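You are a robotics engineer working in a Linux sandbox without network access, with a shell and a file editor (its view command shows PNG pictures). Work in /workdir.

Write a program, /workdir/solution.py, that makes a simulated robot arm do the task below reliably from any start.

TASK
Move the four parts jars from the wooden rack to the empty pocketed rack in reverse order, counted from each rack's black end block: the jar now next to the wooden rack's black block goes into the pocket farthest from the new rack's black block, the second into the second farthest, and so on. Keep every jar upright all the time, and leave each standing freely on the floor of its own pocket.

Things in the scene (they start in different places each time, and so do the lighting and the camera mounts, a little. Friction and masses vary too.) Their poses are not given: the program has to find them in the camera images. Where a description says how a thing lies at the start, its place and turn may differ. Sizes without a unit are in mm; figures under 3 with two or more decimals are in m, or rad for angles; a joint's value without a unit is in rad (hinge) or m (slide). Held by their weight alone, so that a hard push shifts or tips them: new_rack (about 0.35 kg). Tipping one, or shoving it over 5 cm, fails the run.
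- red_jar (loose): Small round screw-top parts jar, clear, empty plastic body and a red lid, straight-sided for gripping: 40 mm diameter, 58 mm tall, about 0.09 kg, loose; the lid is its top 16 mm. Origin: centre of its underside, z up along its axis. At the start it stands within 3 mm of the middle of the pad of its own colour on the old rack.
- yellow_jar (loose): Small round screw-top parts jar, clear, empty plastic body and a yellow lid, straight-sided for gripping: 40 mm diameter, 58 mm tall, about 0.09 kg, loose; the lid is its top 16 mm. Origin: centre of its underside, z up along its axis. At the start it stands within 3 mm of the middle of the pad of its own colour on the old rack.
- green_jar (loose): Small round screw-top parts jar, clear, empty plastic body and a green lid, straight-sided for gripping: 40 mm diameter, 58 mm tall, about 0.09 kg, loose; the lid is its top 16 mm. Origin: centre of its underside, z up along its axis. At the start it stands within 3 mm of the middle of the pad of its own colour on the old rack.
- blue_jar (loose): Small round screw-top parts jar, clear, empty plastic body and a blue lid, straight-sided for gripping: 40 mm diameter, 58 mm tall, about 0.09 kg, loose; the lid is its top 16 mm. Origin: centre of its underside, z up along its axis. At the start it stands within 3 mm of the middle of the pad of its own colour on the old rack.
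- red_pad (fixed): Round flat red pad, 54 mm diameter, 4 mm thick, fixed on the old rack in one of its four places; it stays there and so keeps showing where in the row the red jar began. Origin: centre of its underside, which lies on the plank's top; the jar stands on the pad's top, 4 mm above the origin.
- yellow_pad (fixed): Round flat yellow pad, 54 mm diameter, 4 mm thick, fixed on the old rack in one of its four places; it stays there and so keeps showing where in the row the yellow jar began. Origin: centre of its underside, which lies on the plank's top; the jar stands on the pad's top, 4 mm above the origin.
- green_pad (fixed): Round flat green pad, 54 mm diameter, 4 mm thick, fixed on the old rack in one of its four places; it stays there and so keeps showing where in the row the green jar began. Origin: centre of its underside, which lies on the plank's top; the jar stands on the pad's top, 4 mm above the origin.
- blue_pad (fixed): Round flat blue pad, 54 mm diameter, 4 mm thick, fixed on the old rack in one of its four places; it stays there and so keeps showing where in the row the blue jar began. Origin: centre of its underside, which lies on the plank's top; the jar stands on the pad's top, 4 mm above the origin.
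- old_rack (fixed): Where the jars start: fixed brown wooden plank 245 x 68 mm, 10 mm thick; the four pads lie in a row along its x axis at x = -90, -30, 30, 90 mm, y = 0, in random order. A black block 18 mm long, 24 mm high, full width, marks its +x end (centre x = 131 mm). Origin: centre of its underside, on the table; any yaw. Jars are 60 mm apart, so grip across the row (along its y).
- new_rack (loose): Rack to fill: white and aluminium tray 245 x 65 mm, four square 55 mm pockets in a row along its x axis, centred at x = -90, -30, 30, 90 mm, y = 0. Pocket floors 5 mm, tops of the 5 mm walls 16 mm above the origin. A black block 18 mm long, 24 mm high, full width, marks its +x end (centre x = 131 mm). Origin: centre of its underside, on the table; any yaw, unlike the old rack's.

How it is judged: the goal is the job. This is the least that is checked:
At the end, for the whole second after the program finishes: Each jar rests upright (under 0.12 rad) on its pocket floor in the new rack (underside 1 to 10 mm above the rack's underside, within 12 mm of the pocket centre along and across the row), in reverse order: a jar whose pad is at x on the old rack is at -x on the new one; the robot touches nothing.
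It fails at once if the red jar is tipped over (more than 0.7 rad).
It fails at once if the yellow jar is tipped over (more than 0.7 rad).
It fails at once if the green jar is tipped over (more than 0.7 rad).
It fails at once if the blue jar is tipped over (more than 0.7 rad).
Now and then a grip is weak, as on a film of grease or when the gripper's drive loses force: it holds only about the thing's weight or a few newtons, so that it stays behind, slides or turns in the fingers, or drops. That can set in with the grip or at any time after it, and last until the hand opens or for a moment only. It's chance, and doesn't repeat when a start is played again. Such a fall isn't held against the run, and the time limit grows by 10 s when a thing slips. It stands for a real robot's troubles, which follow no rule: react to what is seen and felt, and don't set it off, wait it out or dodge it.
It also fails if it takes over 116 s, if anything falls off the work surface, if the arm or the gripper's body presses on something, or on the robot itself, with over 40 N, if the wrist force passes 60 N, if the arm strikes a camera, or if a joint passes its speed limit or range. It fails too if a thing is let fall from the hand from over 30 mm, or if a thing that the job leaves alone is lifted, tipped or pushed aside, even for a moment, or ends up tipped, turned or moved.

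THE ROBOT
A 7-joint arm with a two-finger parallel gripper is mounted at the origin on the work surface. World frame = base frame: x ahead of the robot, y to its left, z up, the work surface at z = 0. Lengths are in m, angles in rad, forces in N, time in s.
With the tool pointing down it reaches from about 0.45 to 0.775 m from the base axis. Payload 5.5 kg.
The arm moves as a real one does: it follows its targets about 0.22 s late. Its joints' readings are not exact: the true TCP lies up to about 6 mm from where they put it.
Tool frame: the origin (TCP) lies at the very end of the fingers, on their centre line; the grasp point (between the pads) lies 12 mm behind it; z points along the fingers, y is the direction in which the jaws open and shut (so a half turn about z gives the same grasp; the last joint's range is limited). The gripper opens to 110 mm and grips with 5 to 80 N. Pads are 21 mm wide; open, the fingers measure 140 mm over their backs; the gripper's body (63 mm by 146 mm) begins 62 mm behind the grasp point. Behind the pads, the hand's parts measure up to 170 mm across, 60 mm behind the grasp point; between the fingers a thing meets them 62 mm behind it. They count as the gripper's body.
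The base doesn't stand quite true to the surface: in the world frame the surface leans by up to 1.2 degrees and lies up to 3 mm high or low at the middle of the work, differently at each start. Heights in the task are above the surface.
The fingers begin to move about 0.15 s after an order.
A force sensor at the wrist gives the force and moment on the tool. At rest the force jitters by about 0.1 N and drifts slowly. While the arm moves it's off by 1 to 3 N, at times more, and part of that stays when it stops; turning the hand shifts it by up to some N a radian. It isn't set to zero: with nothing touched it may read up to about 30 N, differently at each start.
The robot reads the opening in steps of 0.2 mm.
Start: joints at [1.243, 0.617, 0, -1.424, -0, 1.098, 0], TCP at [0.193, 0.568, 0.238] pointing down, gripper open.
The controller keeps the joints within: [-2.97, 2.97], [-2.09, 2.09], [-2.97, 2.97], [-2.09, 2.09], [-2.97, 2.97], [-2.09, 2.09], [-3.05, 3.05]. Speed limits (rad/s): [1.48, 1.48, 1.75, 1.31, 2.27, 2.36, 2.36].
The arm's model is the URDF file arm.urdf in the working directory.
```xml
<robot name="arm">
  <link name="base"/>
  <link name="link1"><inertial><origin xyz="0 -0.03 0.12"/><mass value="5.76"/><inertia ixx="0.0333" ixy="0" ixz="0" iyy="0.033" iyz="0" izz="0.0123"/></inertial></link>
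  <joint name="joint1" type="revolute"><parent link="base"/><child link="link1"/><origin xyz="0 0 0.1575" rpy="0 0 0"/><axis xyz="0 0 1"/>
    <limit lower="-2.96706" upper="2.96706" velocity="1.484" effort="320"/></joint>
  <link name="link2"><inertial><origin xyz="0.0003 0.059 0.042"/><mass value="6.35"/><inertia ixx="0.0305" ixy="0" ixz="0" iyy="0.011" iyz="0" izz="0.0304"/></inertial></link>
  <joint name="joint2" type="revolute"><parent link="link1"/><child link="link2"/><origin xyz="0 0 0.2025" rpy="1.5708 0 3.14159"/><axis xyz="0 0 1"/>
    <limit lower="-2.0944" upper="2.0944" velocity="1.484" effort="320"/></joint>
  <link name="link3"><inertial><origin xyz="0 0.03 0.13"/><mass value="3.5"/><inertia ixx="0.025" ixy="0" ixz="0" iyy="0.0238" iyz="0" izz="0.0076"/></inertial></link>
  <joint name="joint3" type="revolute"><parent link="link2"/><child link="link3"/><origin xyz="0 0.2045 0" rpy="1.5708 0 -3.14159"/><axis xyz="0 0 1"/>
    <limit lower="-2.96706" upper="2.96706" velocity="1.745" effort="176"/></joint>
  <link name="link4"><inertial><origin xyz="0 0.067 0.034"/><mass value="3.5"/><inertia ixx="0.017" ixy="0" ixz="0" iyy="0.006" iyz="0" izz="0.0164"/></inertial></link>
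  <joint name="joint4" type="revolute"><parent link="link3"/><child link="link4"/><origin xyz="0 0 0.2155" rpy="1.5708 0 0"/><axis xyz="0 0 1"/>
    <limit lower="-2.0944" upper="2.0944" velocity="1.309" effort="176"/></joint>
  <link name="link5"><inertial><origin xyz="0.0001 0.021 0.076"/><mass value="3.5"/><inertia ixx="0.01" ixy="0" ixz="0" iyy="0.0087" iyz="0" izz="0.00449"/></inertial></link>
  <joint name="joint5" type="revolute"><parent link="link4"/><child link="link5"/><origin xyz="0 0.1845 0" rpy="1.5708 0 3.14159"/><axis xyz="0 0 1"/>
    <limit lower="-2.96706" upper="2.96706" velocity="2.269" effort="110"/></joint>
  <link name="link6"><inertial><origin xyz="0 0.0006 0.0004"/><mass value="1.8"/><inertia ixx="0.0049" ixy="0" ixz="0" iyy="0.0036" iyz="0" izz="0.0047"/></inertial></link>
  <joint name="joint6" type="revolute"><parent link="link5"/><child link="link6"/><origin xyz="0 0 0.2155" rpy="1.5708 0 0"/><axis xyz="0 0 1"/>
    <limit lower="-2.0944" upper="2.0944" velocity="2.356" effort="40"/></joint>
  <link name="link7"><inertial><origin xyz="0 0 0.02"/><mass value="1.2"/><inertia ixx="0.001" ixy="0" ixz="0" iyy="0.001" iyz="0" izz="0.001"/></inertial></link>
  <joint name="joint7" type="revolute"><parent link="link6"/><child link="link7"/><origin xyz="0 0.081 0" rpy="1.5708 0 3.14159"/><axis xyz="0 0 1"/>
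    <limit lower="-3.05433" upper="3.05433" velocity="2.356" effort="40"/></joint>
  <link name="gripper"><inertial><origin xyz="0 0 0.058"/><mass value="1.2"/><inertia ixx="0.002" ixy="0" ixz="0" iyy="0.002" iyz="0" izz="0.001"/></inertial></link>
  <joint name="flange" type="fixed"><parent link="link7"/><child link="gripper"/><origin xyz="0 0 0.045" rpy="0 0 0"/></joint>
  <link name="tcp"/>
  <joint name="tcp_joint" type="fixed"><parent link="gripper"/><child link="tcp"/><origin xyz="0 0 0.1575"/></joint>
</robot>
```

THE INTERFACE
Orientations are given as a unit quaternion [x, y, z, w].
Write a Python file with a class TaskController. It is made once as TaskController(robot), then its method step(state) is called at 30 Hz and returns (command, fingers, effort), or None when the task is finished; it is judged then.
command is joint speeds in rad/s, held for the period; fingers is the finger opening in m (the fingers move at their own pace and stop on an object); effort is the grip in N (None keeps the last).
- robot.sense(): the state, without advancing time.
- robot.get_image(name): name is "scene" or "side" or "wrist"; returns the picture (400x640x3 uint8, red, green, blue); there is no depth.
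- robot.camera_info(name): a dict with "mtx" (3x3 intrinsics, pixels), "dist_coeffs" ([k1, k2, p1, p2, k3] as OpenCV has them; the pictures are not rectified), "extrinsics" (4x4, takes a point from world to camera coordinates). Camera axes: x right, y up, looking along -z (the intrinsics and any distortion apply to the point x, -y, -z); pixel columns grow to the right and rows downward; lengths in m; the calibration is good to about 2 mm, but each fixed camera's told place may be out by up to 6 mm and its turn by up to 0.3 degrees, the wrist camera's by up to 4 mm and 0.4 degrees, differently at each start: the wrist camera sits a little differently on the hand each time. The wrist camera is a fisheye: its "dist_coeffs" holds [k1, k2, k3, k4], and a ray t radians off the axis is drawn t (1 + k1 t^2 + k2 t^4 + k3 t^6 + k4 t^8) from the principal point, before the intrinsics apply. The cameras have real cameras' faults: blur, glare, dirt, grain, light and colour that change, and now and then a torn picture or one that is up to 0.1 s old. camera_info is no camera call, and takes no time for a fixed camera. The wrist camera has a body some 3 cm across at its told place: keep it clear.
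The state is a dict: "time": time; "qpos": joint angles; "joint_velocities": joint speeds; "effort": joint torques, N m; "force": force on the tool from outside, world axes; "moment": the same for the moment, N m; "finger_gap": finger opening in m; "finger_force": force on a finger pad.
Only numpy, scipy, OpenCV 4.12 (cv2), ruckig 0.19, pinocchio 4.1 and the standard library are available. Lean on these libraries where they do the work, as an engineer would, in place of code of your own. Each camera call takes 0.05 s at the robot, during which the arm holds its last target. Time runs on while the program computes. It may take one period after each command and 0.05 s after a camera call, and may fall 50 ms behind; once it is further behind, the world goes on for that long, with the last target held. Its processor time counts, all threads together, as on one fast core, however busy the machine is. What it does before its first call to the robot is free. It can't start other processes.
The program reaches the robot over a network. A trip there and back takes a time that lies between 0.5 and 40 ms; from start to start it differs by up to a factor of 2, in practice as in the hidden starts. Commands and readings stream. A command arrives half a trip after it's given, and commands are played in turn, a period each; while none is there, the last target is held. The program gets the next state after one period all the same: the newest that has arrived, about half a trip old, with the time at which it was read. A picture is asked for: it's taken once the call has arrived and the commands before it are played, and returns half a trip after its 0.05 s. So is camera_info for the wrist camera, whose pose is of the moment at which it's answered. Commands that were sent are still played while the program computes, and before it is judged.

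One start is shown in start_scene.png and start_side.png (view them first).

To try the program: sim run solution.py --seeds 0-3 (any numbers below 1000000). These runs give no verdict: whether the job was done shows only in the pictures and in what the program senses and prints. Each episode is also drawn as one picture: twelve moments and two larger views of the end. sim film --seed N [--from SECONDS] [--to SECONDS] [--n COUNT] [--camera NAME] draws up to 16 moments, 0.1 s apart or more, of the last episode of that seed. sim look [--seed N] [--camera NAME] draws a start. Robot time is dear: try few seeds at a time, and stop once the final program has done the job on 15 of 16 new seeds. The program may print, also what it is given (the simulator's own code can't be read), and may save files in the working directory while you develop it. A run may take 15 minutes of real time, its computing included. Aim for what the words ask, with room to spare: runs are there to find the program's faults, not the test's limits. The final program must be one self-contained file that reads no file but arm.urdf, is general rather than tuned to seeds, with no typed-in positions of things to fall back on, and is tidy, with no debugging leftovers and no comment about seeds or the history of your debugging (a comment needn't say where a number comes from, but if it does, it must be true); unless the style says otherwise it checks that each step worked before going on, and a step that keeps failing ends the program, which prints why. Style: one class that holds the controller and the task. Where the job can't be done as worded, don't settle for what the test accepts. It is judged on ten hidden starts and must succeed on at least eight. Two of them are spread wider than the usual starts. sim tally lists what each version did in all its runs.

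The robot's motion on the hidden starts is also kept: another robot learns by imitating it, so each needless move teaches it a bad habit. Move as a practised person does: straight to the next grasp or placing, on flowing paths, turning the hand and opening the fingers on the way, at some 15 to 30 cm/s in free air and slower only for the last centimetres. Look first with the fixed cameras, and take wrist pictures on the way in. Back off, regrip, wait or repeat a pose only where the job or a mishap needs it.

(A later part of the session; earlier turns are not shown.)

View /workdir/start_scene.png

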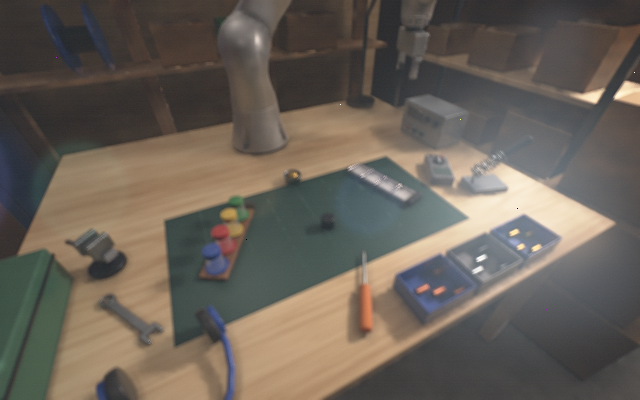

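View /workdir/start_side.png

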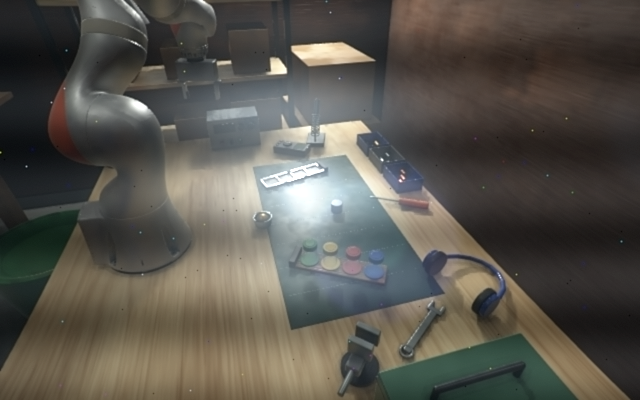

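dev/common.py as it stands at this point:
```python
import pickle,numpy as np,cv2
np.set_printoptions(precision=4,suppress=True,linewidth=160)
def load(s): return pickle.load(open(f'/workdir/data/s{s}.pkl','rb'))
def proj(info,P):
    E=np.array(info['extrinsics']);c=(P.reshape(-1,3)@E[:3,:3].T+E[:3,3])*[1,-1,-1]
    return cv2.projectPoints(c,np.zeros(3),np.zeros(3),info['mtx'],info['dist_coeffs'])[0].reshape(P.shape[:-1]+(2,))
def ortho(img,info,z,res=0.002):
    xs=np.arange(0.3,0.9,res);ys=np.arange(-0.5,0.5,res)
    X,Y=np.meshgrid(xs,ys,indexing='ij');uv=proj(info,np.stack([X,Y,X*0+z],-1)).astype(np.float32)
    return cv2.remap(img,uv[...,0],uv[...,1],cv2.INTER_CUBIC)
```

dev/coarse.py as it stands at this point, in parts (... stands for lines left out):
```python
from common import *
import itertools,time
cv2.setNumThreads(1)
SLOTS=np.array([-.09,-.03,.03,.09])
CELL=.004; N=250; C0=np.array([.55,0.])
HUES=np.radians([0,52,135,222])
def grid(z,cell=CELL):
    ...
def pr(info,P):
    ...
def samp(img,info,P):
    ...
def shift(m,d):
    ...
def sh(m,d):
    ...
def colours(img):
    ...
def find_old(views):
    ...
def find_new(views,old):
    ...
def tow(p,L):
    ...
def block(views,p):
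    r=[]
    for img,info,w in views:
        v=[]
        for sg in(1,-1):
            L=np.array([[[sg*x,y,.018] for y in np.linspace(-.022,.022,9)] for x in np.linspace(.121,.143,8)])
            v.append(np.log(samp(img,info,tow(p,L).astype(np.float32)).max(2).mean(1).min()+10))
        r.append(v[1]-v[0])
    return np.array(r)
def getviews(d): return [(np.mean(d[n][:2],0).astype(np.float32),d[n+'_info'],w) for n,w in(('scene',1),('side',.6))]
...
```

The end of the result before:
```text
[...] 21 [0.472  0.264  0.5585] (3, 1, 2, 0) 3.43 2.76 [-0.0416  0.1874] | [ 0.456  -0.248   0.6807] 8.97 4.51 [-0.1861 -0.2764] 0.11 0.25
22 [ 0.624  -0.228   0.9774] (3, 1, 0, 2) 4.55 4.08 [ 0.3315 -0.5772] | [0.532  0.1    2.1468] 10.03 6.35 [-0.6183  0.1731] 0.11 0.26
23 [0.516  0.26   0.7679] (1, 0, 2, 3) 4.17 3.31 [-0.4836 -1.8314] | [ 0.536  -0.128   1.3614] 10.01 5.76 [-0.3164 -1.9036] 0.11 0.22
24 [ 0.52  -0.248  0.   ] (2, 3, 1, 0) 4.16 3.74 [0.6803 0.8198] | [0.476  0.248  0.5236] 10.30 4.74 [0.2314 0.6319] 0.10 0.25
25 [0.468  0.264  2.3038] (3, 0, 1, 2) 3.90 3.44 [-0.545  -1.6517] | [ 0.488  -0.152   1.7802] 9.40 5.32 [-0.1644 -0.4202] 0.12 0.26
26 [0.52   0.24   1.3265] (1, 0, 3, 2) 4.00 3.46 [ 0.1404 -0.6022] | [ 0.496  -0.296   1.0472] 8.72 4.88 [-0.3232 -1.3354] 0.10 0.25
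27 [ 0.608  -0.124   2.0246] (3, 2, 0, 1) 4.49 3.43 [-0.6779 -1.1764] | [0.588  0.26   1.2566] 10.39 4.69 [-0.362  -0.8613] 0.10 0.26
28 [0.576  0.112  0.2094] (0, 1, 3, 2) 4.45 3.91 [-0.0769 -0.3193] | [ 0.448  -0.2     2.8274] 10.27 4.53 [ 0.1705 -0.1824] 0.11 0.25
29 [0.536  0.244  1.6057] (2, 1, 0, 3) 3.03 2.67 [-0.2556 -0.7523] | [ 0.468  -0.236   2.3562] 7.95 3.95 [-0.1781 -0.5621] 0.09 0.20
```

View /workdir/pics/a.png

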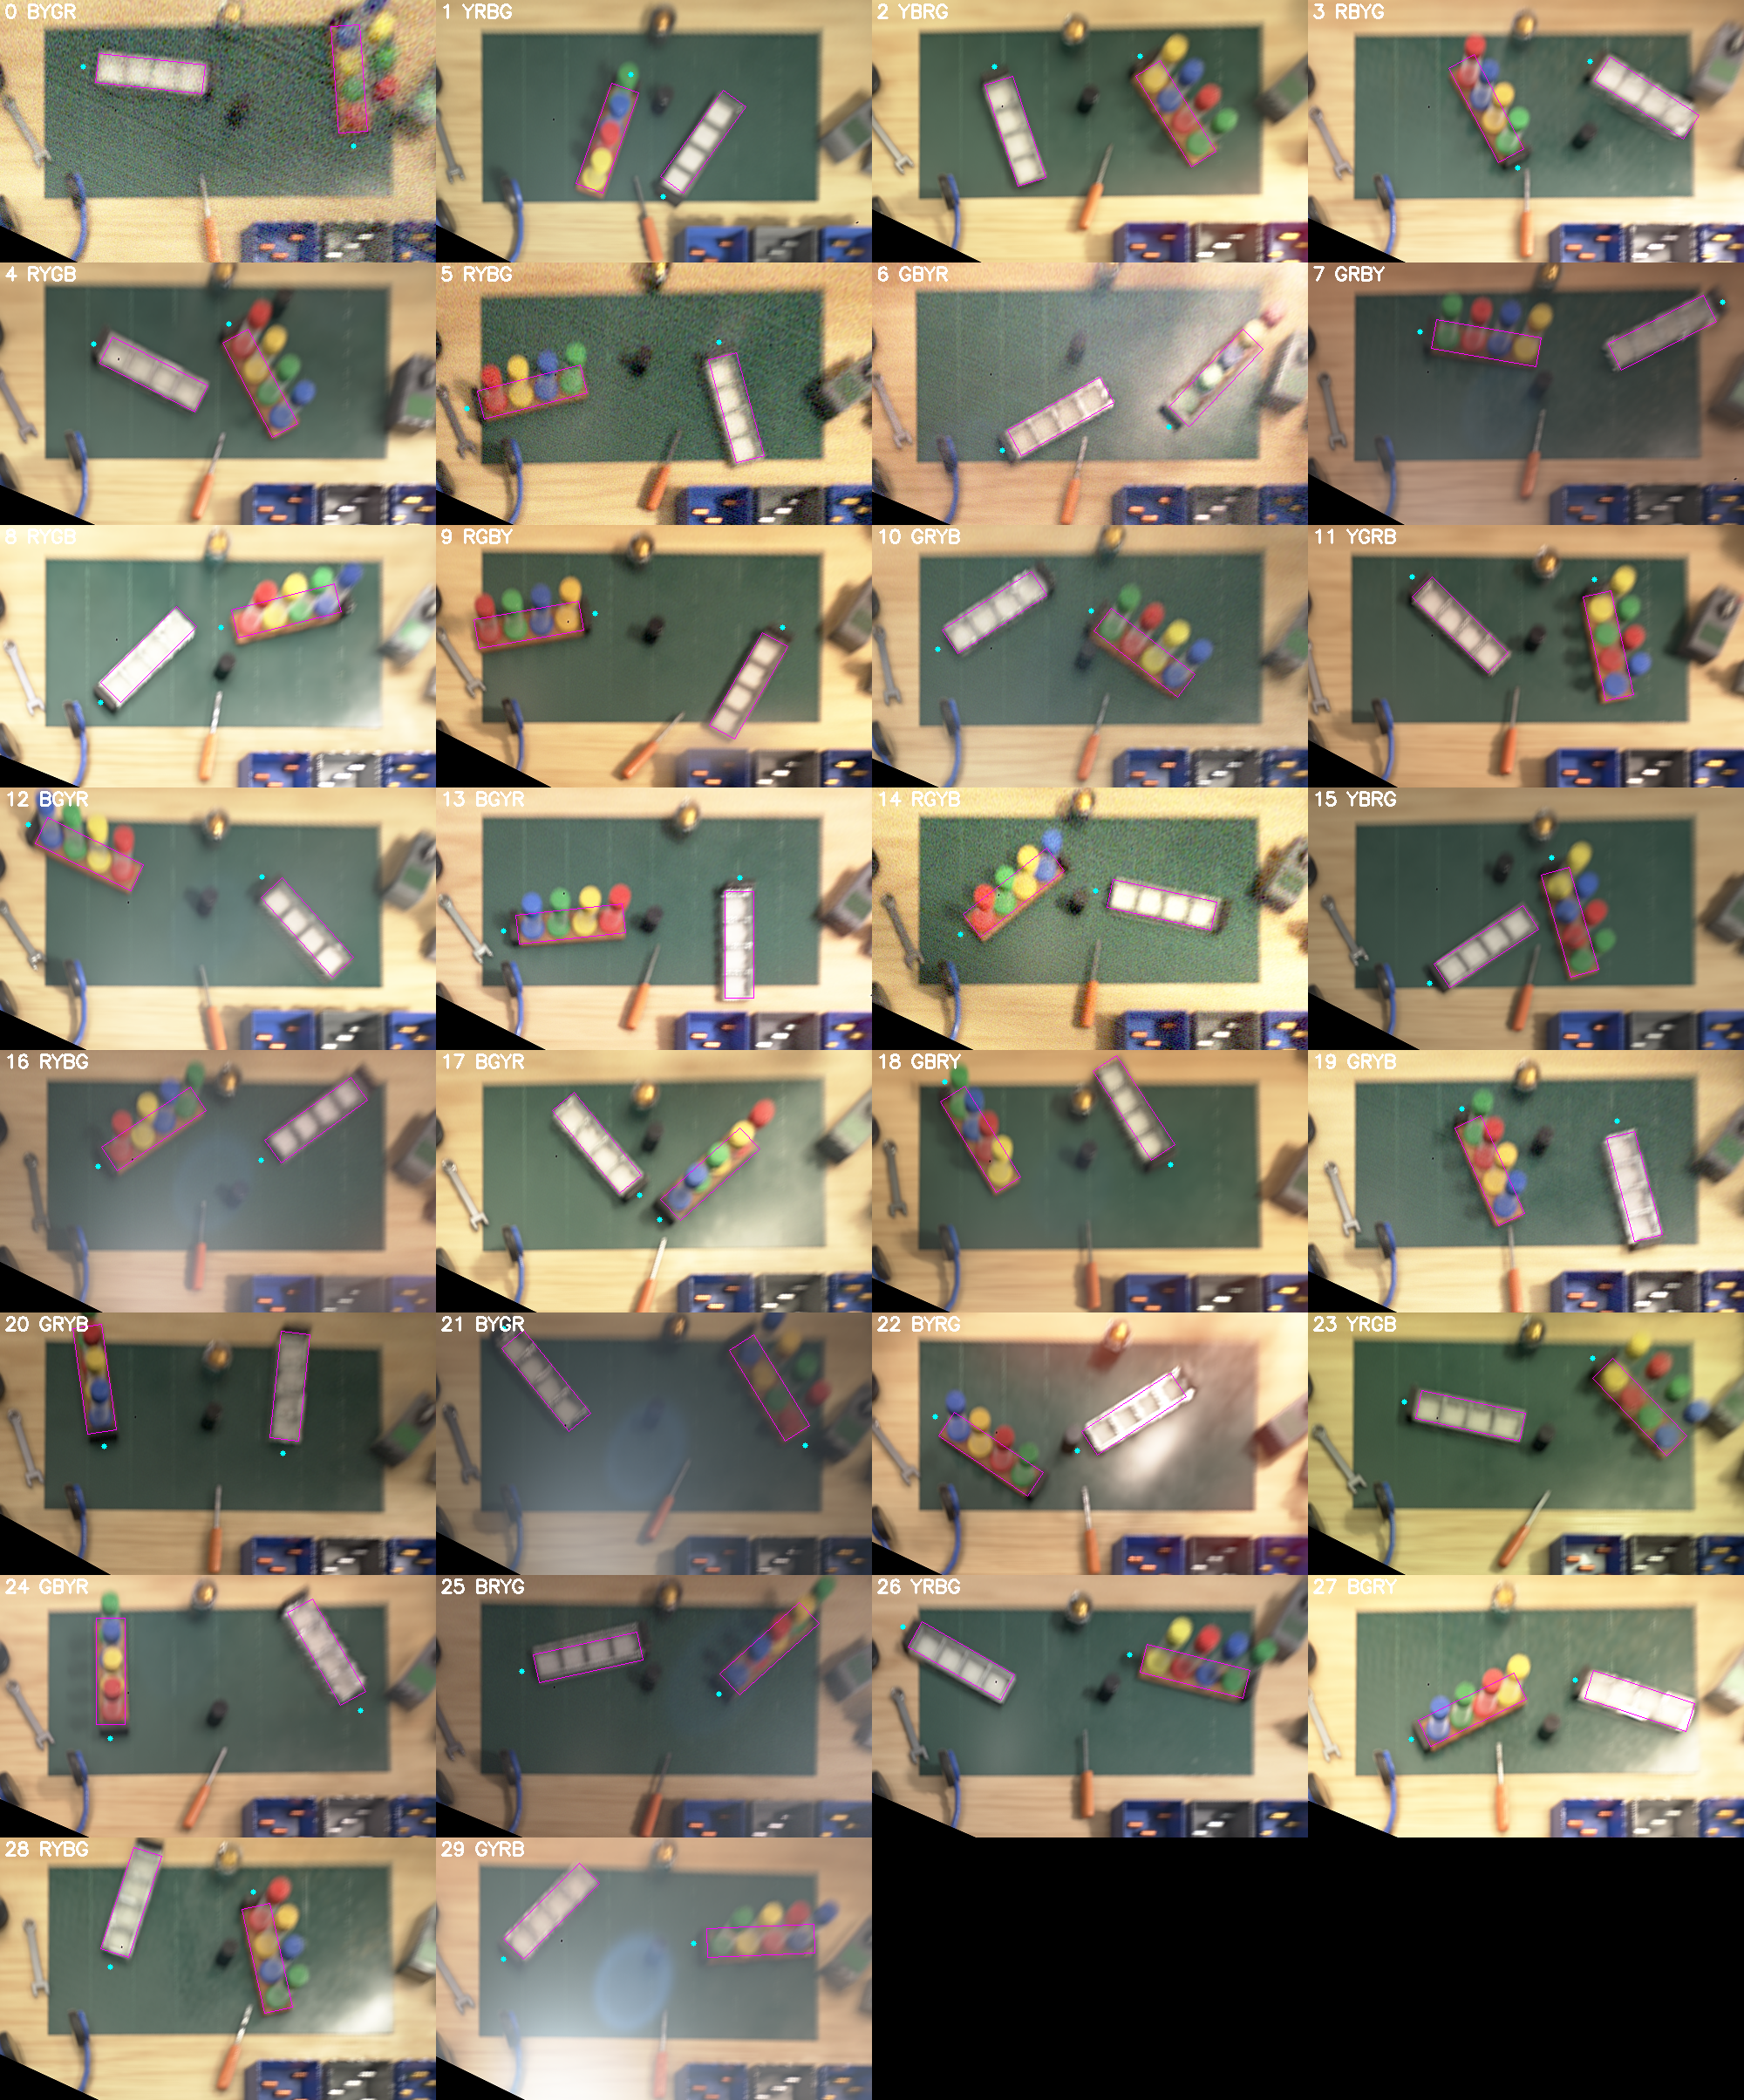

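```bash
cd /workdir; python - <<'E'
c=open('dev/coarse.py').read().split("def getviews")[0].replace("from common import *","import numpy as np,cv2,pickle")
c+='''
import pinocchio as pin, ruckig
L=.2835
def Rz(a): return pin.utils.rotate('z',a)
def Ry(a): return pin.utils.rotate('y',a)
class TaskController:
    def __init__(s,robot):
        s.m=pin.buildModelFromUrdf('arm.urdf');s.d=s.m.createData();s.f=s.m.getFrameId('tcp')
        s.r=robot;s.g=s.run();s.log=dict(st=[],q=[],pics=[]);s.open=.11
    def fk(s,q):
        pin.framesForwardKinematics(s.m,s.d,q);return s.d.oMf[s.f].copy()
    def mk(s,p,v,a,j):
        n=len(p);i=ruckig.InputParameter(n);i.current_position=p;i.target_position=p;i.max_velocity=v;i.max_acceleration=a;i.max_jerk=j
        return ruckig.Ruckig(n,1/30),i,ruckig.OutputParameter(n)
    def step(s,st):
        s.st=st;s.log['st'].append(st)
        try: next(s.g)
        except StopIteration:
            pickle.dump(s.log,open('/workdir/data/h_%s.pkl'%s.key,'wb'));return None
        for o,i,u in(s.H,s.V): o.update(i,u);u.pass_to_input(i)
        r,th,tu,pi=s.H[1].current_position;z=s.V[1].current_position[0]
        R=Rz(th+tu)@Ry(np.pi+pi);T=pin.SE3(R,np.array([r*np.cos(th)+L*R[0,2],r*np.sin(th)+L*R[1,2],z]))
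        q=s.q.copy();J=[0,1,3,4,5,6]
        for _ in range(3):
            e=pin.log(s.fk(q).actInv(T)).vector
            q[J]+=np.linalg.solve(pin.computeFrameJacobian(s.m,s.d,q,s.f)[:,J],e)
        v=(q-s.q)*30;s.q=q;s.log['q'].append(q)
        return v,s.open,20
    def pic(s):
        t0=s.r.sense()['time'];im=s.r.get_image('wrist');st=s.r.sense()
        s.log['pics'].append(dict(t0=t0,st=st,im=im))
    def run(s):
        s.q=s.st['qpos'].copy();T=s.fk(s.q);w=T.translation-L*T.rotation[:,2]
        th=np.arctan2(w[1],w[0])
        s.H=s.mk([np.hypot(*w[:2]),th,0,0],[.25,.48,1.6,.5],[.7,1.2,4,2],[4,7,25,10]);s.V=s.mk([T.translation[2]],[.2],[.8],[6])
        V=[]
        for n,w in(('scene',1),('side',.6)):
            V.append((s.r.get_image(n).astype(np.float32),s.r.camera_info(n),w))
        s.key='%.5f'%V[0][1]['extrinsics'][0,3];print('KEY',s.key)
        s.log['wi']=s.r.camera_info('wrist');s.log['T0']=T.homogeneous
        o,p,_,_=find_old(V);n,_,_=find_new(V,o);s.log.update(o=o,p=p,n=n)
        s.open=.07
        for k in(o,n):
            th=np.arctan2(k[1],k[0]);cur=s.H[1].current_position[2]
            tu=cur+(k[2]-th-cur+np.pi/2)%np.pi-np.pi/2;yaw=tu+th
            P=k[:2]+.09*np.array([np.cos(yaw),np.sin(yaw)]);th=np.arctan2(P[1],P[0])
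            s.H[1].target_position=[np.clip(np.hypot(*P),.425,.79),th,yaw-th,0];s.V[1].target_position=[.17 if k is o else .13]
            yield
            rem=lambda:s.H[2].trajectory.duration-s.H[2].time
            while rem()>.5: yield
            s.pic()
            while rem()>.1: yield
            s.V[1].target_position=[.10]
            while rem()>-.15: yield
            s.pic()
            for _ in range(28): yield
            s.pic()
'''
open('dev/hover.py','w').write(c)
E
cat > dev/ren.py <<'E'
import re,os,sys
t=open('/workdir/log.txt').read();p=sys.argv[1]
for s,k in re.findall(r'seed (\d+):.*?KEY (\S+)',t,re.S):
    if os.path.exists(f'/workdir/data/{p}_{k}.pkl'): os.rename(f'/workdir/data/{p}_{k}.pkl',f'/workdir/data/{p}{s}.pkl')
E
sim run dev/hover.py --seeds 0-7 | tee log.txt; python dev/ren.py h; cd dev; python - <<'E'
from common import *
for k in range(2):
  cv2.imwrite(f'../pics/o{k}.png',np.vstack([np.hstack([p['im'] for i,p in enumerate(pickle.load(open(f'../data/h{s}.pkl','rb'))['pics']) if i in(0,2,4)]) for s in range(4*k,4*k+4)])[...,::-1])
E
```

View /workdir/pics/o0.png

View /workdir/pics/o1.png

```text
seed 0: ran (9.03 s, 0.23 s of it while the program computed)
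  peaks (forces smoothed over 0.04 s; joint_speed as a share of its limit): {'wrist_N': 2.42, 'joint_speed': 0.32}
  printed:
    KEY -0.21898
seed 1: ran (8.97 s, 0.23 s of it while the program computed)
  peaks (forces smoothed over 0.04 s; joint_speed as a share of its limit): {'wrist_N': 2.47, 'joint_speed': 0.32}
  printed:
    KEY -0.23237
seed 2: ran (8.37 s, 0.19 s of it while the program computed)
  peaks (forces smoothed over 0.04 s; joint_speed as a share of its limit): {'wrist_N': 2.66, 'joint_speed': 0.32}
  printed:
    KEY -0.24787
seed 3: ran (9.46 s, 0.24 s of it while the program computed)
  peaks (forces smoothed over 0.04 s; joint_speed as a share of its limit): {'wrist_N': 2.52, 'joint_speed': 0.32}
  printed:
    KEY -0.21421
seed 4: ran (8.15 s, 0.17 s of it while the program computed)
  peaks (forces smoothed over 0.04 s; joint_speed as a share of its limit): {'wrist_N': 2.3, 'joint_speed': 0.49}
  printed:
    KEY -0.19151
seed 5: ran (10.7 s, 0.15 s of it while the program computed)
  peaks (forces smoothed over 0.04 s; joint_speed as a share of its limit): {'wrist_N': 2.69, 'joint_speed': 0.32}
  printed:
    KEY -0.21637
seed 6: ran (8.41 s, 0.21 s of it while the program computed)
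  peaks (forces smoothed over 0.04 s; joint_speed as a share of its limit): {'wrist_N': 2.66, 'joint_speed': 0.32}
  printed:
    KEY -0.20214
seed 7: ran (10.41 s, 0.23 s of it while the program computed)
  peaks (forces smoothed over 0.04 s; joint_speed as a share of its limit): {'wrist_N': 1.98, 'joint_speed': 0.32}
  printed:
    KEY -0.24191
seed 0 drawn, picture: /workdir/pics/film_38_0.png
seed 1 drawn, picture: /workdir/pics/film_38_1.png
seed 2 drawn, picture: /workdir/pics/film_38_2.png
seed 3 drawn, picture: /workdir/pics/film_38_3.png
seed 4 drawn, picture: /workdir/pics/film_38_4.png
seed 5 drawn, picture: /workdir/pics/film_38_5.png
seed 6 drawn, picture: /workdir/pics/film_38_6.png
seed 7 drawn, picture: /workdir/pics/film_38_7.png
8 run
```

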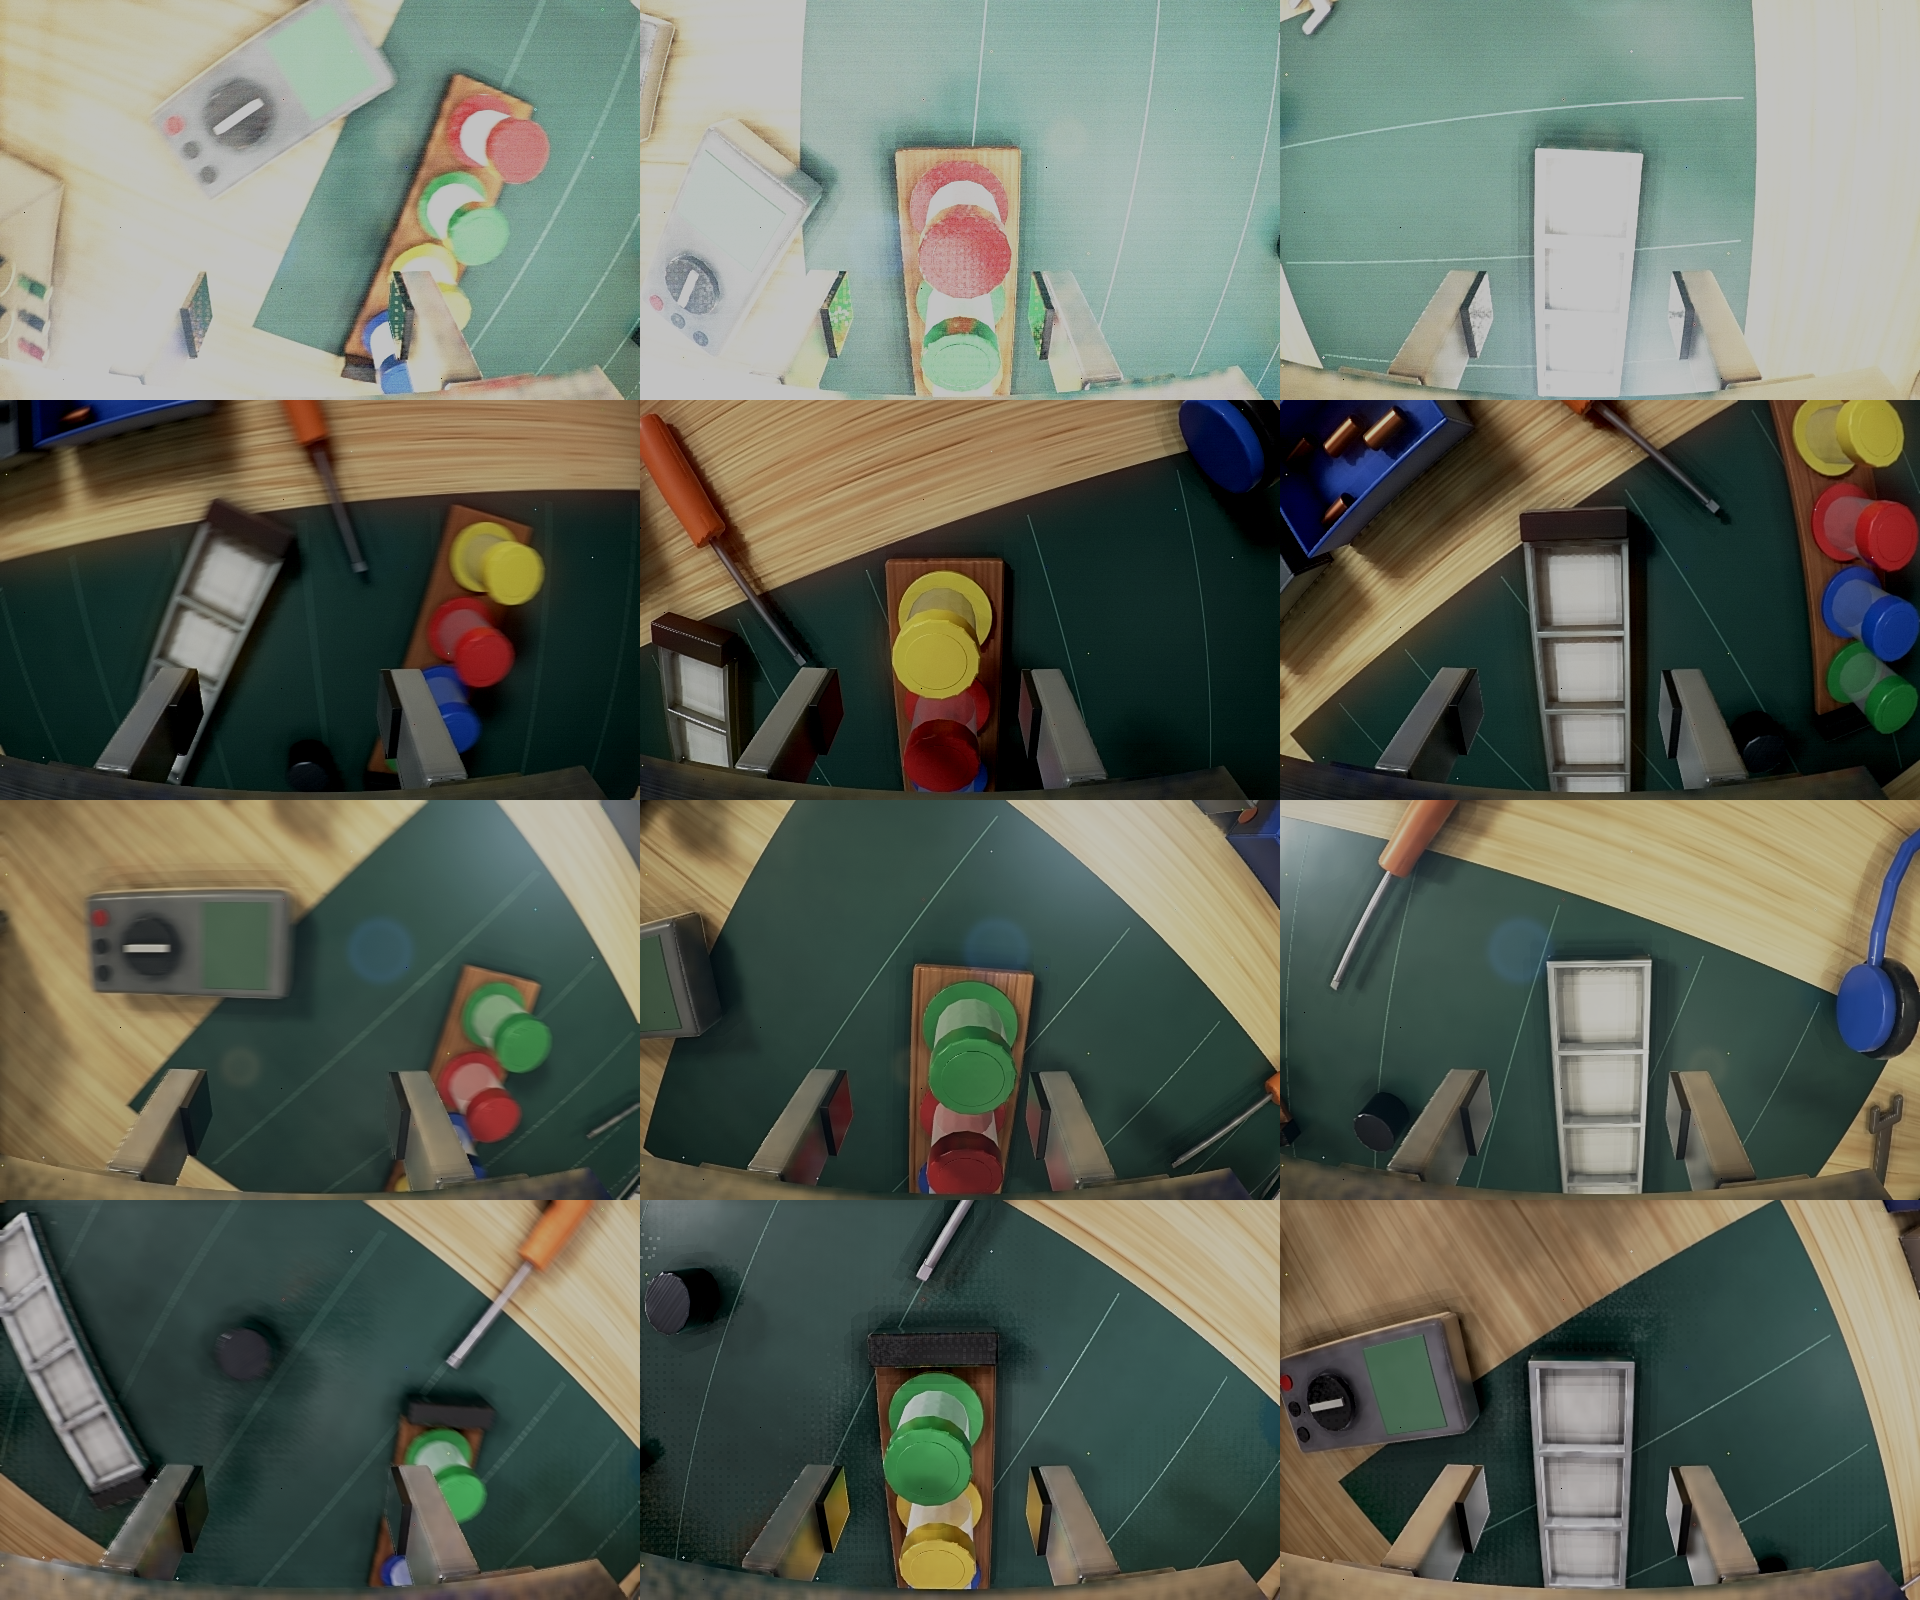

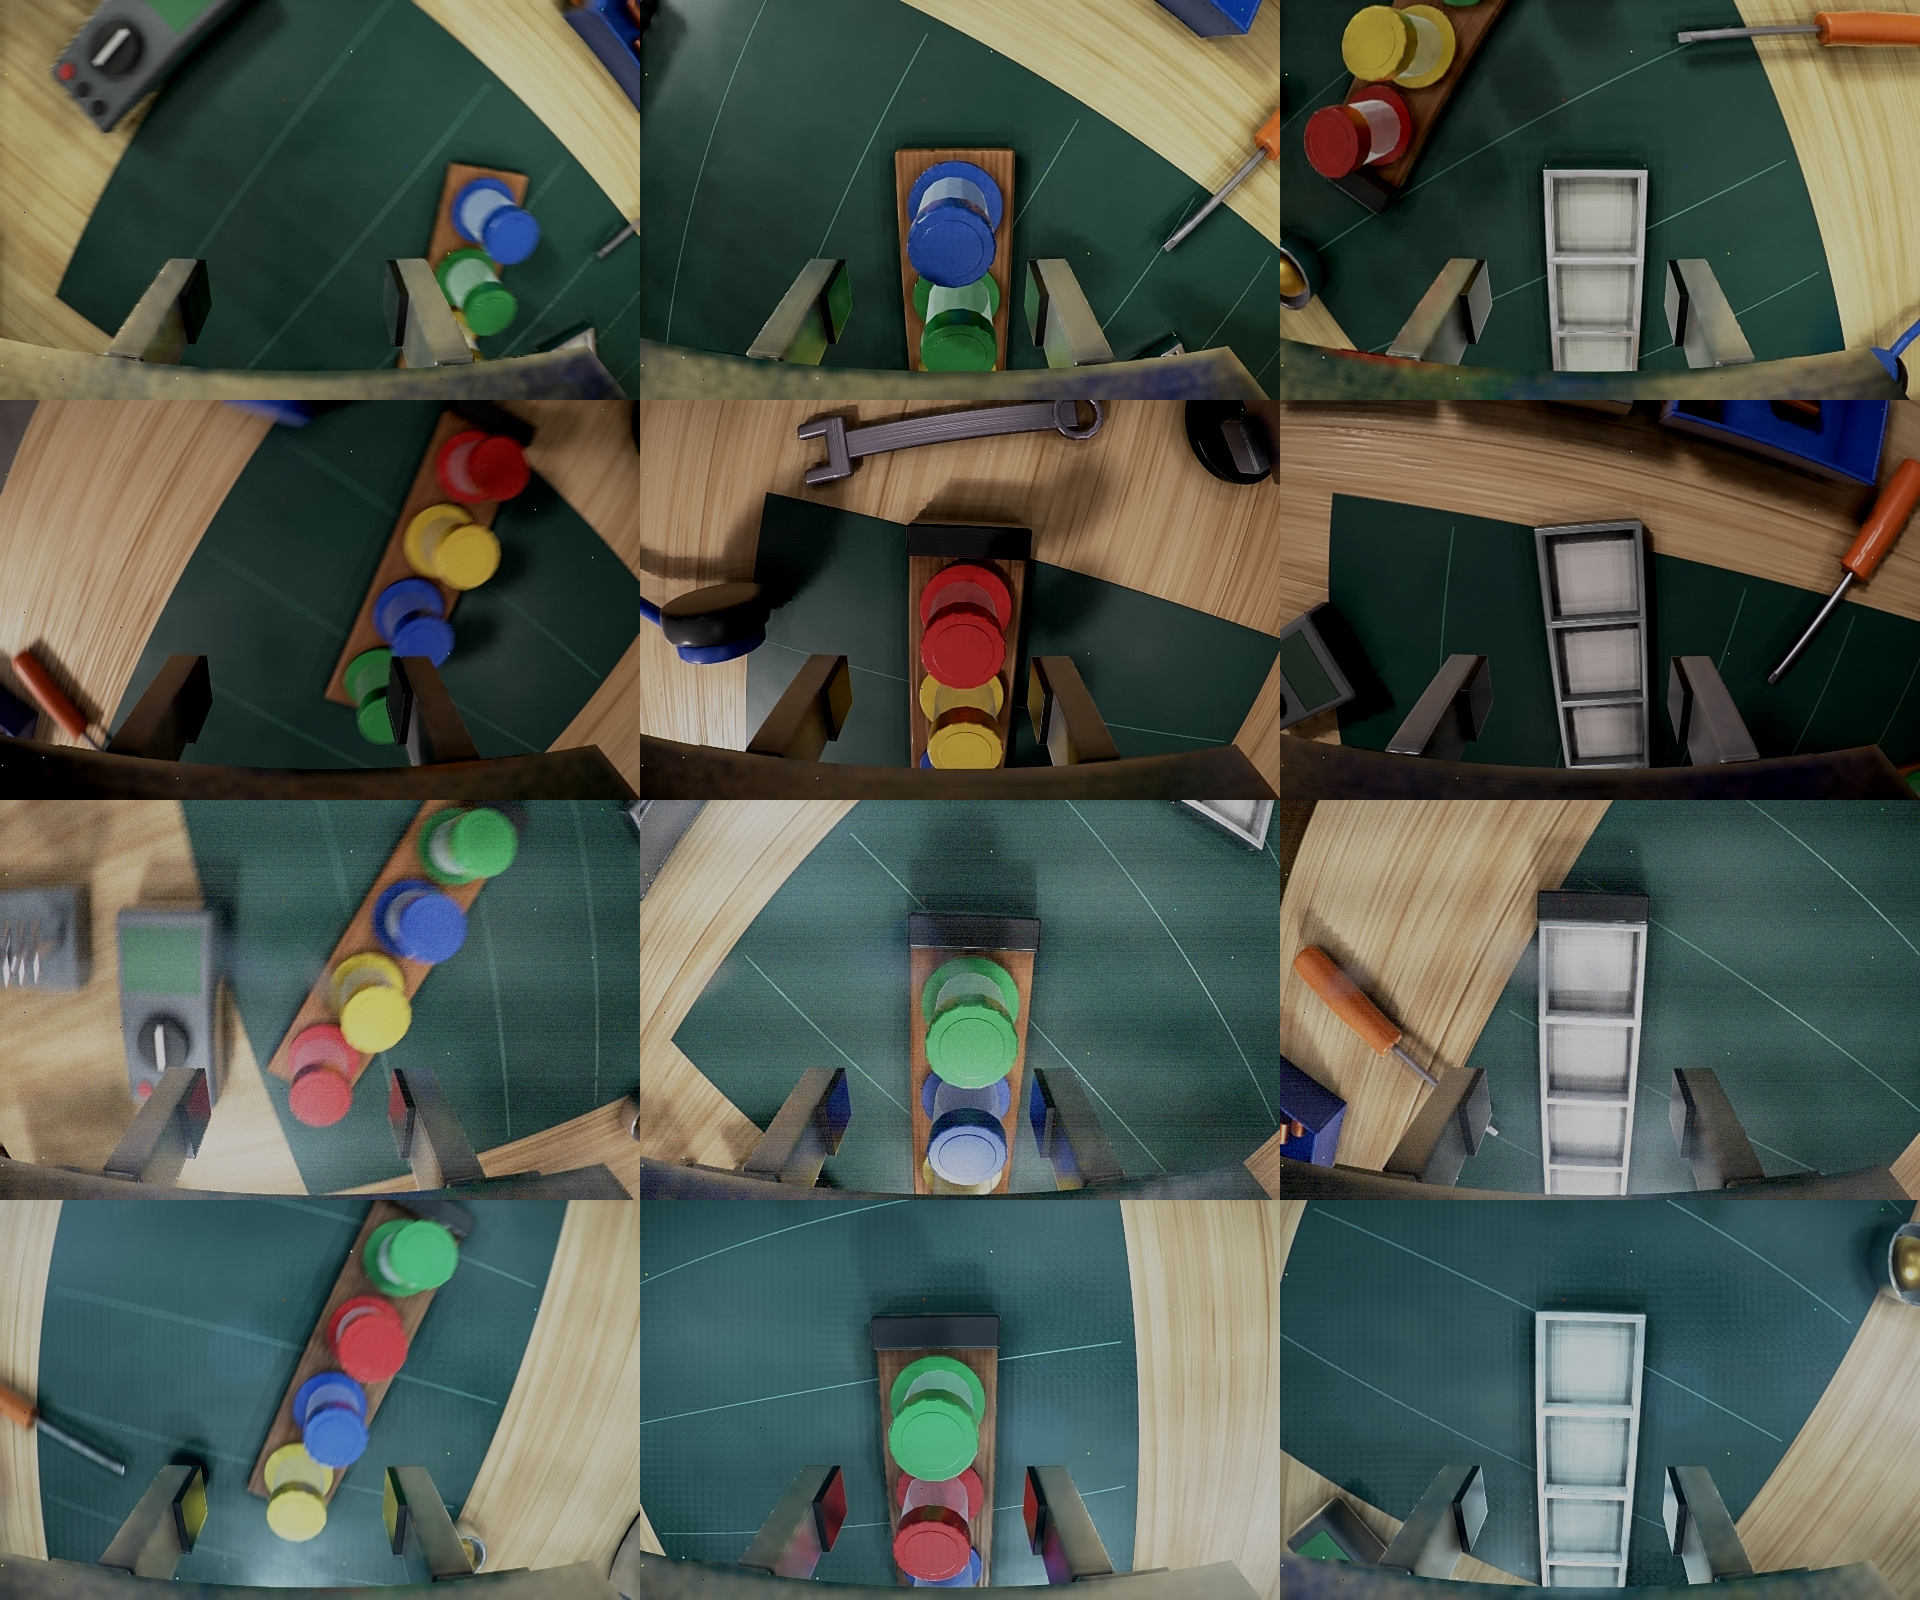

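```bash
cd /workdir/dev; python - <<'E'
from common import *
import pinocchio as pin
m=pin.buildModelFromUrdf('../arm.urdf');d=m.createData();f=m.getFrameId('tcp')
def fk(q): pin.framesForwardKinematics(m,d,q);return d.oMf[f].homogeneous.copy()
for s in range(8):
    L=pickle.load(open(f'../data/h{s}.pkl','rb'))
    X=np.linalg.inv(L['T0'])@np.linalg.inv(L['wi']['extrinsics'])
    if s<2: print(X)
    print(s,(L['st'][-1]['qpos']-L['q'][-1])*1e3,[(round(p['t0'],3),round(p['st']['time']-p['t0'],3)) for p in L['pics']])
L=pickle.load(open(f'../data/h2.pkl','rb'))
for i,(st,q) in enumerate(list(zip(L['st'],L['q']))[:100]):
    if i<16 or i>35: print('%.3f'%st['time'],fk(q)[:3,3],fk(st['qpos'])[:3,3],st['force'].round(2),round(st['finger_gap'],4))
E
```

```text
[[-0.0004 -0.9487 -0.3163 -0.0811]
 [-1.      0.0006 -0.0003 -0.0103]
 [ 0.0004  0.3163 -0.9487 -0.1383]
 [ 0.      0.      0.      1.    ]]
0 [ 0.0063 -0.0558 -0.011   0.0067 -0.0075  0.0954 -0.0093] [(2.033, 0.067), (2.733, 0.067), (3.733, 0.058), (5.925, 0.067), (6.658, 0.067), (7.658, 0.067)]
[[-0.0004 -0.9487 -0.3163 -0.0811]
 [-1.      0.0005 -0.0003 -0.0103]
 [ 0.0004  0.3163 -0.9487 -0.1383]
 [ 0.      0.      0.      1.    ]]
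1 [ 0.0006 -0.0494 -0.0071  0.0076 -0.0078  0.0482  0.0038] [(3.467, 0.058), (4.158, 0.067), (5.158, 0.058), (5.883, 0.067), (6.617, 0.067), (7.617, 0.058)]
2 [-0.0046 -0.0492 -0.0012  0.0026  0.0067  0.0459  0.006 ] [(2.217, 0.058), (2.908, 0.067), (3.908, 0.067), (5.275, 0.067), (6.008, 0.067), (7.008, 0.067)]
3 [-0.0057 -0.0577  0.004   0.0089 -0.0132  0.0808  0.0028] [(3.2, 0.058), (3.925, 0.067), (4.925, 0.067), (6.392, 0.067), (7.092, 0.067), (8.092, 0.067)]
4 [-0.0126 -0.0588 -0.0064 -0.003  -0.0052  0.0738  0.0144] [(2.533, 0.058), (3.258, 0.067), (4.258, 0.067), (5.058, 0.058), (5.783, 0.067), (6.783, 0.067)]
5 [-0.0034 -0.0379  0.0047  0.0142 -0.0078  0.0655  0.02  ] [(4.083, 0.067), (4.783, 0.067), (5.783, 0.058), (7.608, 0.058), (8.333, 0.067), (9.333, 0.067)]
6 [-0.0003 -0.043   0.005  -0.0012  0.0059  0.0583  0.0047] [(2.308, 0.067), (3.008, 0.067), (4.008, 0.067), (5.308, 0.067), (6.042, 0.058), (7.033, 0.067)]
7 [-0.0024 -0.0848  0.0052  0.0216 -0.0018  0.1074  0.0111] [(3.792, 0.067), (4.525, 0.067), (5.525, 0.067), (7.358, 0.058), (8.05, 0.058), (9.042, 0.067)]
0.000 [0.1931 0.5677 0.2375] [0.1932 0.5681 0.2375] [ -0.3   -2.77 -11.1 ] 0.1105
0.350 [0.1933 0.5678 0.2372] [0.1932 0.5681 0.2375] [ -0.27  -2.88 -11.06] 0.1105
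0.383 [0.1939 0.5681 0.2365] [0.1932 0.5681 0.2375] [ -0.43  -2.82 -11.01] 0.1105
0.417 [0.1951 0.5685 0.2351] [0.1932 0.568  0.2375] [ -0.27  -2.8  -11.09] 0.1105
0.450 [0.1969 0.5691 0.2329] [0.1932 0.568  0.2375] [ -0.31  -2.8  -11.02] 0.1105
0.483 [0.1996 0.5694 0.2298] [0.1933 0.568  0.2374] [ -0.49  -2.81 -10.82] 0.1099
0.517 [0.203  0.5695 0.2258] [0.1934 0.5681 0.2372] [ -0.83  -3.13 -10.73] 0.1037
0.550 [0.2071 0.5693 0.221 ] [0.1938 0.5682 0.2367] [-0.89 -2.95 -9.92] 0.0935
0.583 [0.212  0.5688 0.2155] [0.1945 0.5684 0.2359] [-0.86 -2.82 -9.91] 0.0824
0.617 [0.2177 0.568  0.2095] [0.1956 0.5686 0.2346] [ -1.28  -2.46 -10.03] 0.0761
0.650 [0.2242 0.5668 0.2034] [0.1971 0.5689 0.2328] [-1.83 -2.17 -9.67] 0.0731
0.683 [0.2314 0.5652 0.1973] [0.1992 0.569  0.2304] [-1.29 -2.46 -9.36] 0.0716
0.717 [0.2393 0.5633 0.1914] [0.2019 0.5691 0.2273] [-1.28 -2.51 -9.16] 0.0708
0.750 [0.2478 0.5609 0.1859] [0.2052 0.569  0.2236] [ -1.46  -2.83 -10.35] 0.0704
0.783 [0.2567 0.5582 0.1812] [0.2092 0.5687 0.2194] [-2.32 -2.91 -9.56] 0.0702
0.817 [0.266  0.5552 0.1773] [0.2138 0.5681 0.2148] [-1.59 -2.33 -9.21] 0.0701
1.517 [0.4523 0.4548 0.17  ] [0.3879 0.499  0.1703] [  0.79  -2.14 -12.01] 0.0701
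1.550 [0.4604 0.4483 0.17  ] [0.3966 0.4937 0.1702] [  0.04  -2.18 -12.03] 0.0701
1.583 [0.4684 0.4417 0.17  ] [0.4053 0.4883 0.1701] [ -0.4   -1.46 -11.23] 0.0701
1.617 [0.4763 0.435  0.17  ] [0.4138 0.4827 0.1701] [  0.36  -2.48 -11.89] 0.0701
1.650 [0.4841 0.4282 0.17  ] [0.4223 0.4769 0.1701] [ -0.51  -2.49 -11.24] 0.0701
1.683 [0.4918 0.4212 0.17  ] [0.4307 0.471  0.1701] [ -0.15  -2.96 -11.78] 0.0701
1.717 [0.4994 0.414  0.17  ] [0.439  0.4649 0.1701] [ -0.02  -3.35 -12.32] 0.0701
1.750 [0.507  0.4067 0.17  ] [0.4472 0.4587 0.17  ] [ -0.32  -3.62 -11.5 ] 0.0701
1.783 [0.5144 0.3993 0.17  ] [0.4554 0.4524 0.17  ] [ -0.16  -2.44 -11.79] 0.0701
1.817 [0.5217 0.3918 0.17  ] [0.4634 0.4459 0.17  ] [  0.35  -1.9  -12.02] 0.0701
1.850 [0.5289 0.3841 0.17  ] [0.4714 0.4392 0.17  ] [ -0.05  -2.52 -11.63] 0.0701
1.883 [0.5359 0.3763 0.17  ] [0.4793 0.4325 0.17  ] [ -0.1  -2.8 -10.1] 0.0701
1.917 [0.5429 0.3684 0.17  ] [0.4871 0.4256 0.17  ] [-1.26 -3.21 -9.87] 0.0701
1.950 [0.5498 0.3603 0.17  ] [0.4948 0.4185 0.17  ] [ -1.7   -2.57 -11.24] 0.0701
1.983 [0.5565 0.3521 0.17  ] [0.5023 0.4113 0.17  ] [ -1.23  -2.17 -11.67] 0.0701
2.017 [0.5631 0.3438 0.17  ] [0.5098 0.404  0.17  ] [ -1.38  -1.8  -11.29] 0.0701
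2.050 [0.5696 0.3354 0.17  ] [0.5172 0.3965 0.17  ] [ -0.    -3.46 -10.92] 0.0701
2.083 [0.5759 0.3268 0.17  ] [0.5244 0.3889 0.17  ] [  0.16  -2.63 -11.24] 0.0701
2.117 [0.5822 0.3182 0.17  ] [0.5316 0.3812 0.17  ] [ -0.25  -2.19 -11.82] 0.0701
2.150 [0.5882 0.3095 0.17  ] [0.5386 0.3733 0.17  ] [ -0.54  -2.96 -11.45] 0.0701
2.183 [0.594 0.301 0.17 ] [0.5456 0.3654 0.17  ] [  0.31  -0.79 -11.27] 0.0701
2.217 [0.5994 0.2928 0.17  ] [0.5524 0.3572 0.17  ] [ -0.24  -2.08 -11.87] 0.0701
2.308 [0.6045 0.2851 0.17  ] [0.5701 0.3347 0.17  ] [  2.16  -4.62 -11.19] 0.0701
2.342 [0.6091 0.2781 0.17  ] [0.5755 0.3275 0.17  ] [  1.21  -4.99 -11.13] 0.0701
2.375 [0.6132 0.2718 0.17  ] [0.5802 0.321  0.17  ] [ -0.83  -3.43 -11.09] 0.0701
2.408 [0.617  0.2663 0.17  ] [0.5847 0.3147 0.17  ] [ -1.19  -1.93 -11.02] 0.0701
2.442 [0.6204 0.2615 0.17  ] [0.5891 0.3084 0.17  ] [ -1.47  -3.02 -11.31] 0.0701
2.475 [0.6233 0.2575 0.17  ] [0.5935 0.3021 0.17  ] [ -1.16  -3.44 -11.4 ] 0.0701
2.508 [0.6259 0.2544 0.17  ] [0.5979 0.2957 0.17  ] [ -0.03  -3.5  -10.71] 0.0701
2.542 [0.6282 0.2521 0.17  ] [0.6021 0.2894 0.17  ] [ -0.15  -3.75 -10.64] 0.0701
2.575 [0.6301 0.2505 0.17  ] [0.6062 0.2835 0.17  ] [ -0.16  -3.77 -10.05] 0.0701
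2.608 [0.6315 0.2496 0.17  ] [0.61   0.2779 0.17  ] [ -0.2   -3.72 -11.23] 0.0701
2.642 [0.6323 0.2492 0.17  ] [0.6136 0.2728 0.17  ] [ -0.08  -4.67 -11.48] 0.0701
2.675 [0.6327 0.249  0.17  ] [0.6169 0.2682 0.17  ] [ -0.55  -4.22 -11.57] 0.0701
2.708 [0.6328 0.2489 0.1697] [0.6198 0.2643 0.17  ] [  0.11  -3.98 -11.49] 0.0701
2.742 [0.6328 0.2489 0.169 ] [0.6224 0.261  0.17  ] [  0.67  -3.81 -11.73] 0.0701
2.775 [0.6328 0.2489 0.1676] [0.6247 0.2582 0.17  ] [  0.35  -3.55 -11.7 ] 0.0701
2.808 [0.6328 0.2489 0.1654] [0.6265 0.256  0.17  ] [ -0.28  -4.3  -11.56] 0.0701
2.842 [0.6328 0.2489 0.1623] [0.628  0.2543 0.1699] [ -0.08  -4.03 -11.47] 0.0701
2.875 [0.6328 0.2489 0.1583] [0.6292 0.253  0.1697] [ -0.32  -3.65 -10.92] 0.0701
2.908 [0.6328 0.2489 0.1534] [0.6301 0.252  0.1692] [ -0.48  -3.34 -10.85] 0.0701
3.008 [0.6328 0.2489 0.1479] [0.6317 0.2502 0.1656] [ -0.54  -3.6  -11.2 ] 0.0701
3.042 [0.6328 0.2489 0.1419] [0.632  0.2499 0.1641] [ -0.32  -3.78 -10.79] 0.0701
3.075 [0.6328 0.2489 0.1356] [0.6322 0.2496 0.1625] [ -0.56  -3.46 -10.13] 0.0701
3.108 [0.6328 0.2489 0.1293] [0.6324 0.2495 0.1605] [-0.28 -3.16 -9.58] 0.0701
3.142 [0.6328 0.2489 0.1232] [0.6326 0.2494 0.1579] [-0.41 -3.62 -9.46] 0.0701
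3.175 [0.6328 0.2489 0.1176] [0.6327 0.2493 0.1546] [-0.31 -3.66 -9.47] 0.0701
3.208 [0.6328 0.2489 0.1126] [0.6329 0.2492 0.1507] [-0.72 -3.8  -9.92] 0.0701
3.242 [0.6328 0.2489 0.1084] [0.6329 0.2492 0.1463] [ -0.28  -3.94 -10.5 ] 0.0701
3.275 [0.6328 0.2489 0.1051] [0.633  0.2491 0.1415] [ -0.48  -3.21 -11.26] 0.0701
3.308 [0.6328 0.2489 0.1027] [0.633  0.2491 0.1365] [ -0.22  -4.12 -10.54] 0.0701
3.342 [0.6328 0.2489 0.1012] [0.633  0.2491 0.1314] [  0.39  -3.51 -10.64] 0.0701
3.375 [0.6328 0.2489 0.1004] [0.633  0.249  0.1265] [ -0.82  -3.52 -10.94] 0.0701
3.408 [0.6328 0.2489 0.1001] [0.633  0.249  0.1219] [ -0.78  -2.91 -11.52] 0.0701
3.442 [0.6328 0.2489 0.1   ] [0.6329 0.249  0.1177] [ -0.86  -2.96 -11.69] 0.0701
3.475 [0.6328 0.2489 0.1   ] [0.6329 0.249  0.1141] [ -1.07  -3.2  -12.24] 0.0701
3.508 [0.6328 0.2489 0.1   ] [0.6328 0.2489 0.111 ] [ -0.18  -3.15 -11.8 ] 0.0701
3.542 [0.6328 0.2489 0.1   ] [0.6328 0.2489 0.1085] [  0.13  -2.97 -12.03] 0.0701
3.575 [0.6328 0.2489 0.1   ] [0.6328 0.2489 0.1065] [ -0.26  -2.93 -11.62] 0.0701
3.608 [0.6328 0.2489 0.1   ] [0.6328 0.2489 0.1049] [ -0.58  -3.43 -11.51] 0.0701
3.642 [0.6328 0.2489 0.1   ] [0.6328 0.2489 0.1037] [ -0.62  -3.54 -11.2 ] 0.0701
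3.675 [0.6328 0.2489 0.1   ] [0.6328 0.2489 0.1028] [ -0.75  -3.68 -11.35] 0.0701
3.708 [0.6328 0.2489 0.1   ] [0.6328 0.2489 0.1021] [ -0.62  -3.29 -11.21] 0.0701
3.742 [0.6328 0.2489 0.1   ] [0.6328 0.2489 0.1016] [ -0.59  -3.38 -11.31] 0.0701
```

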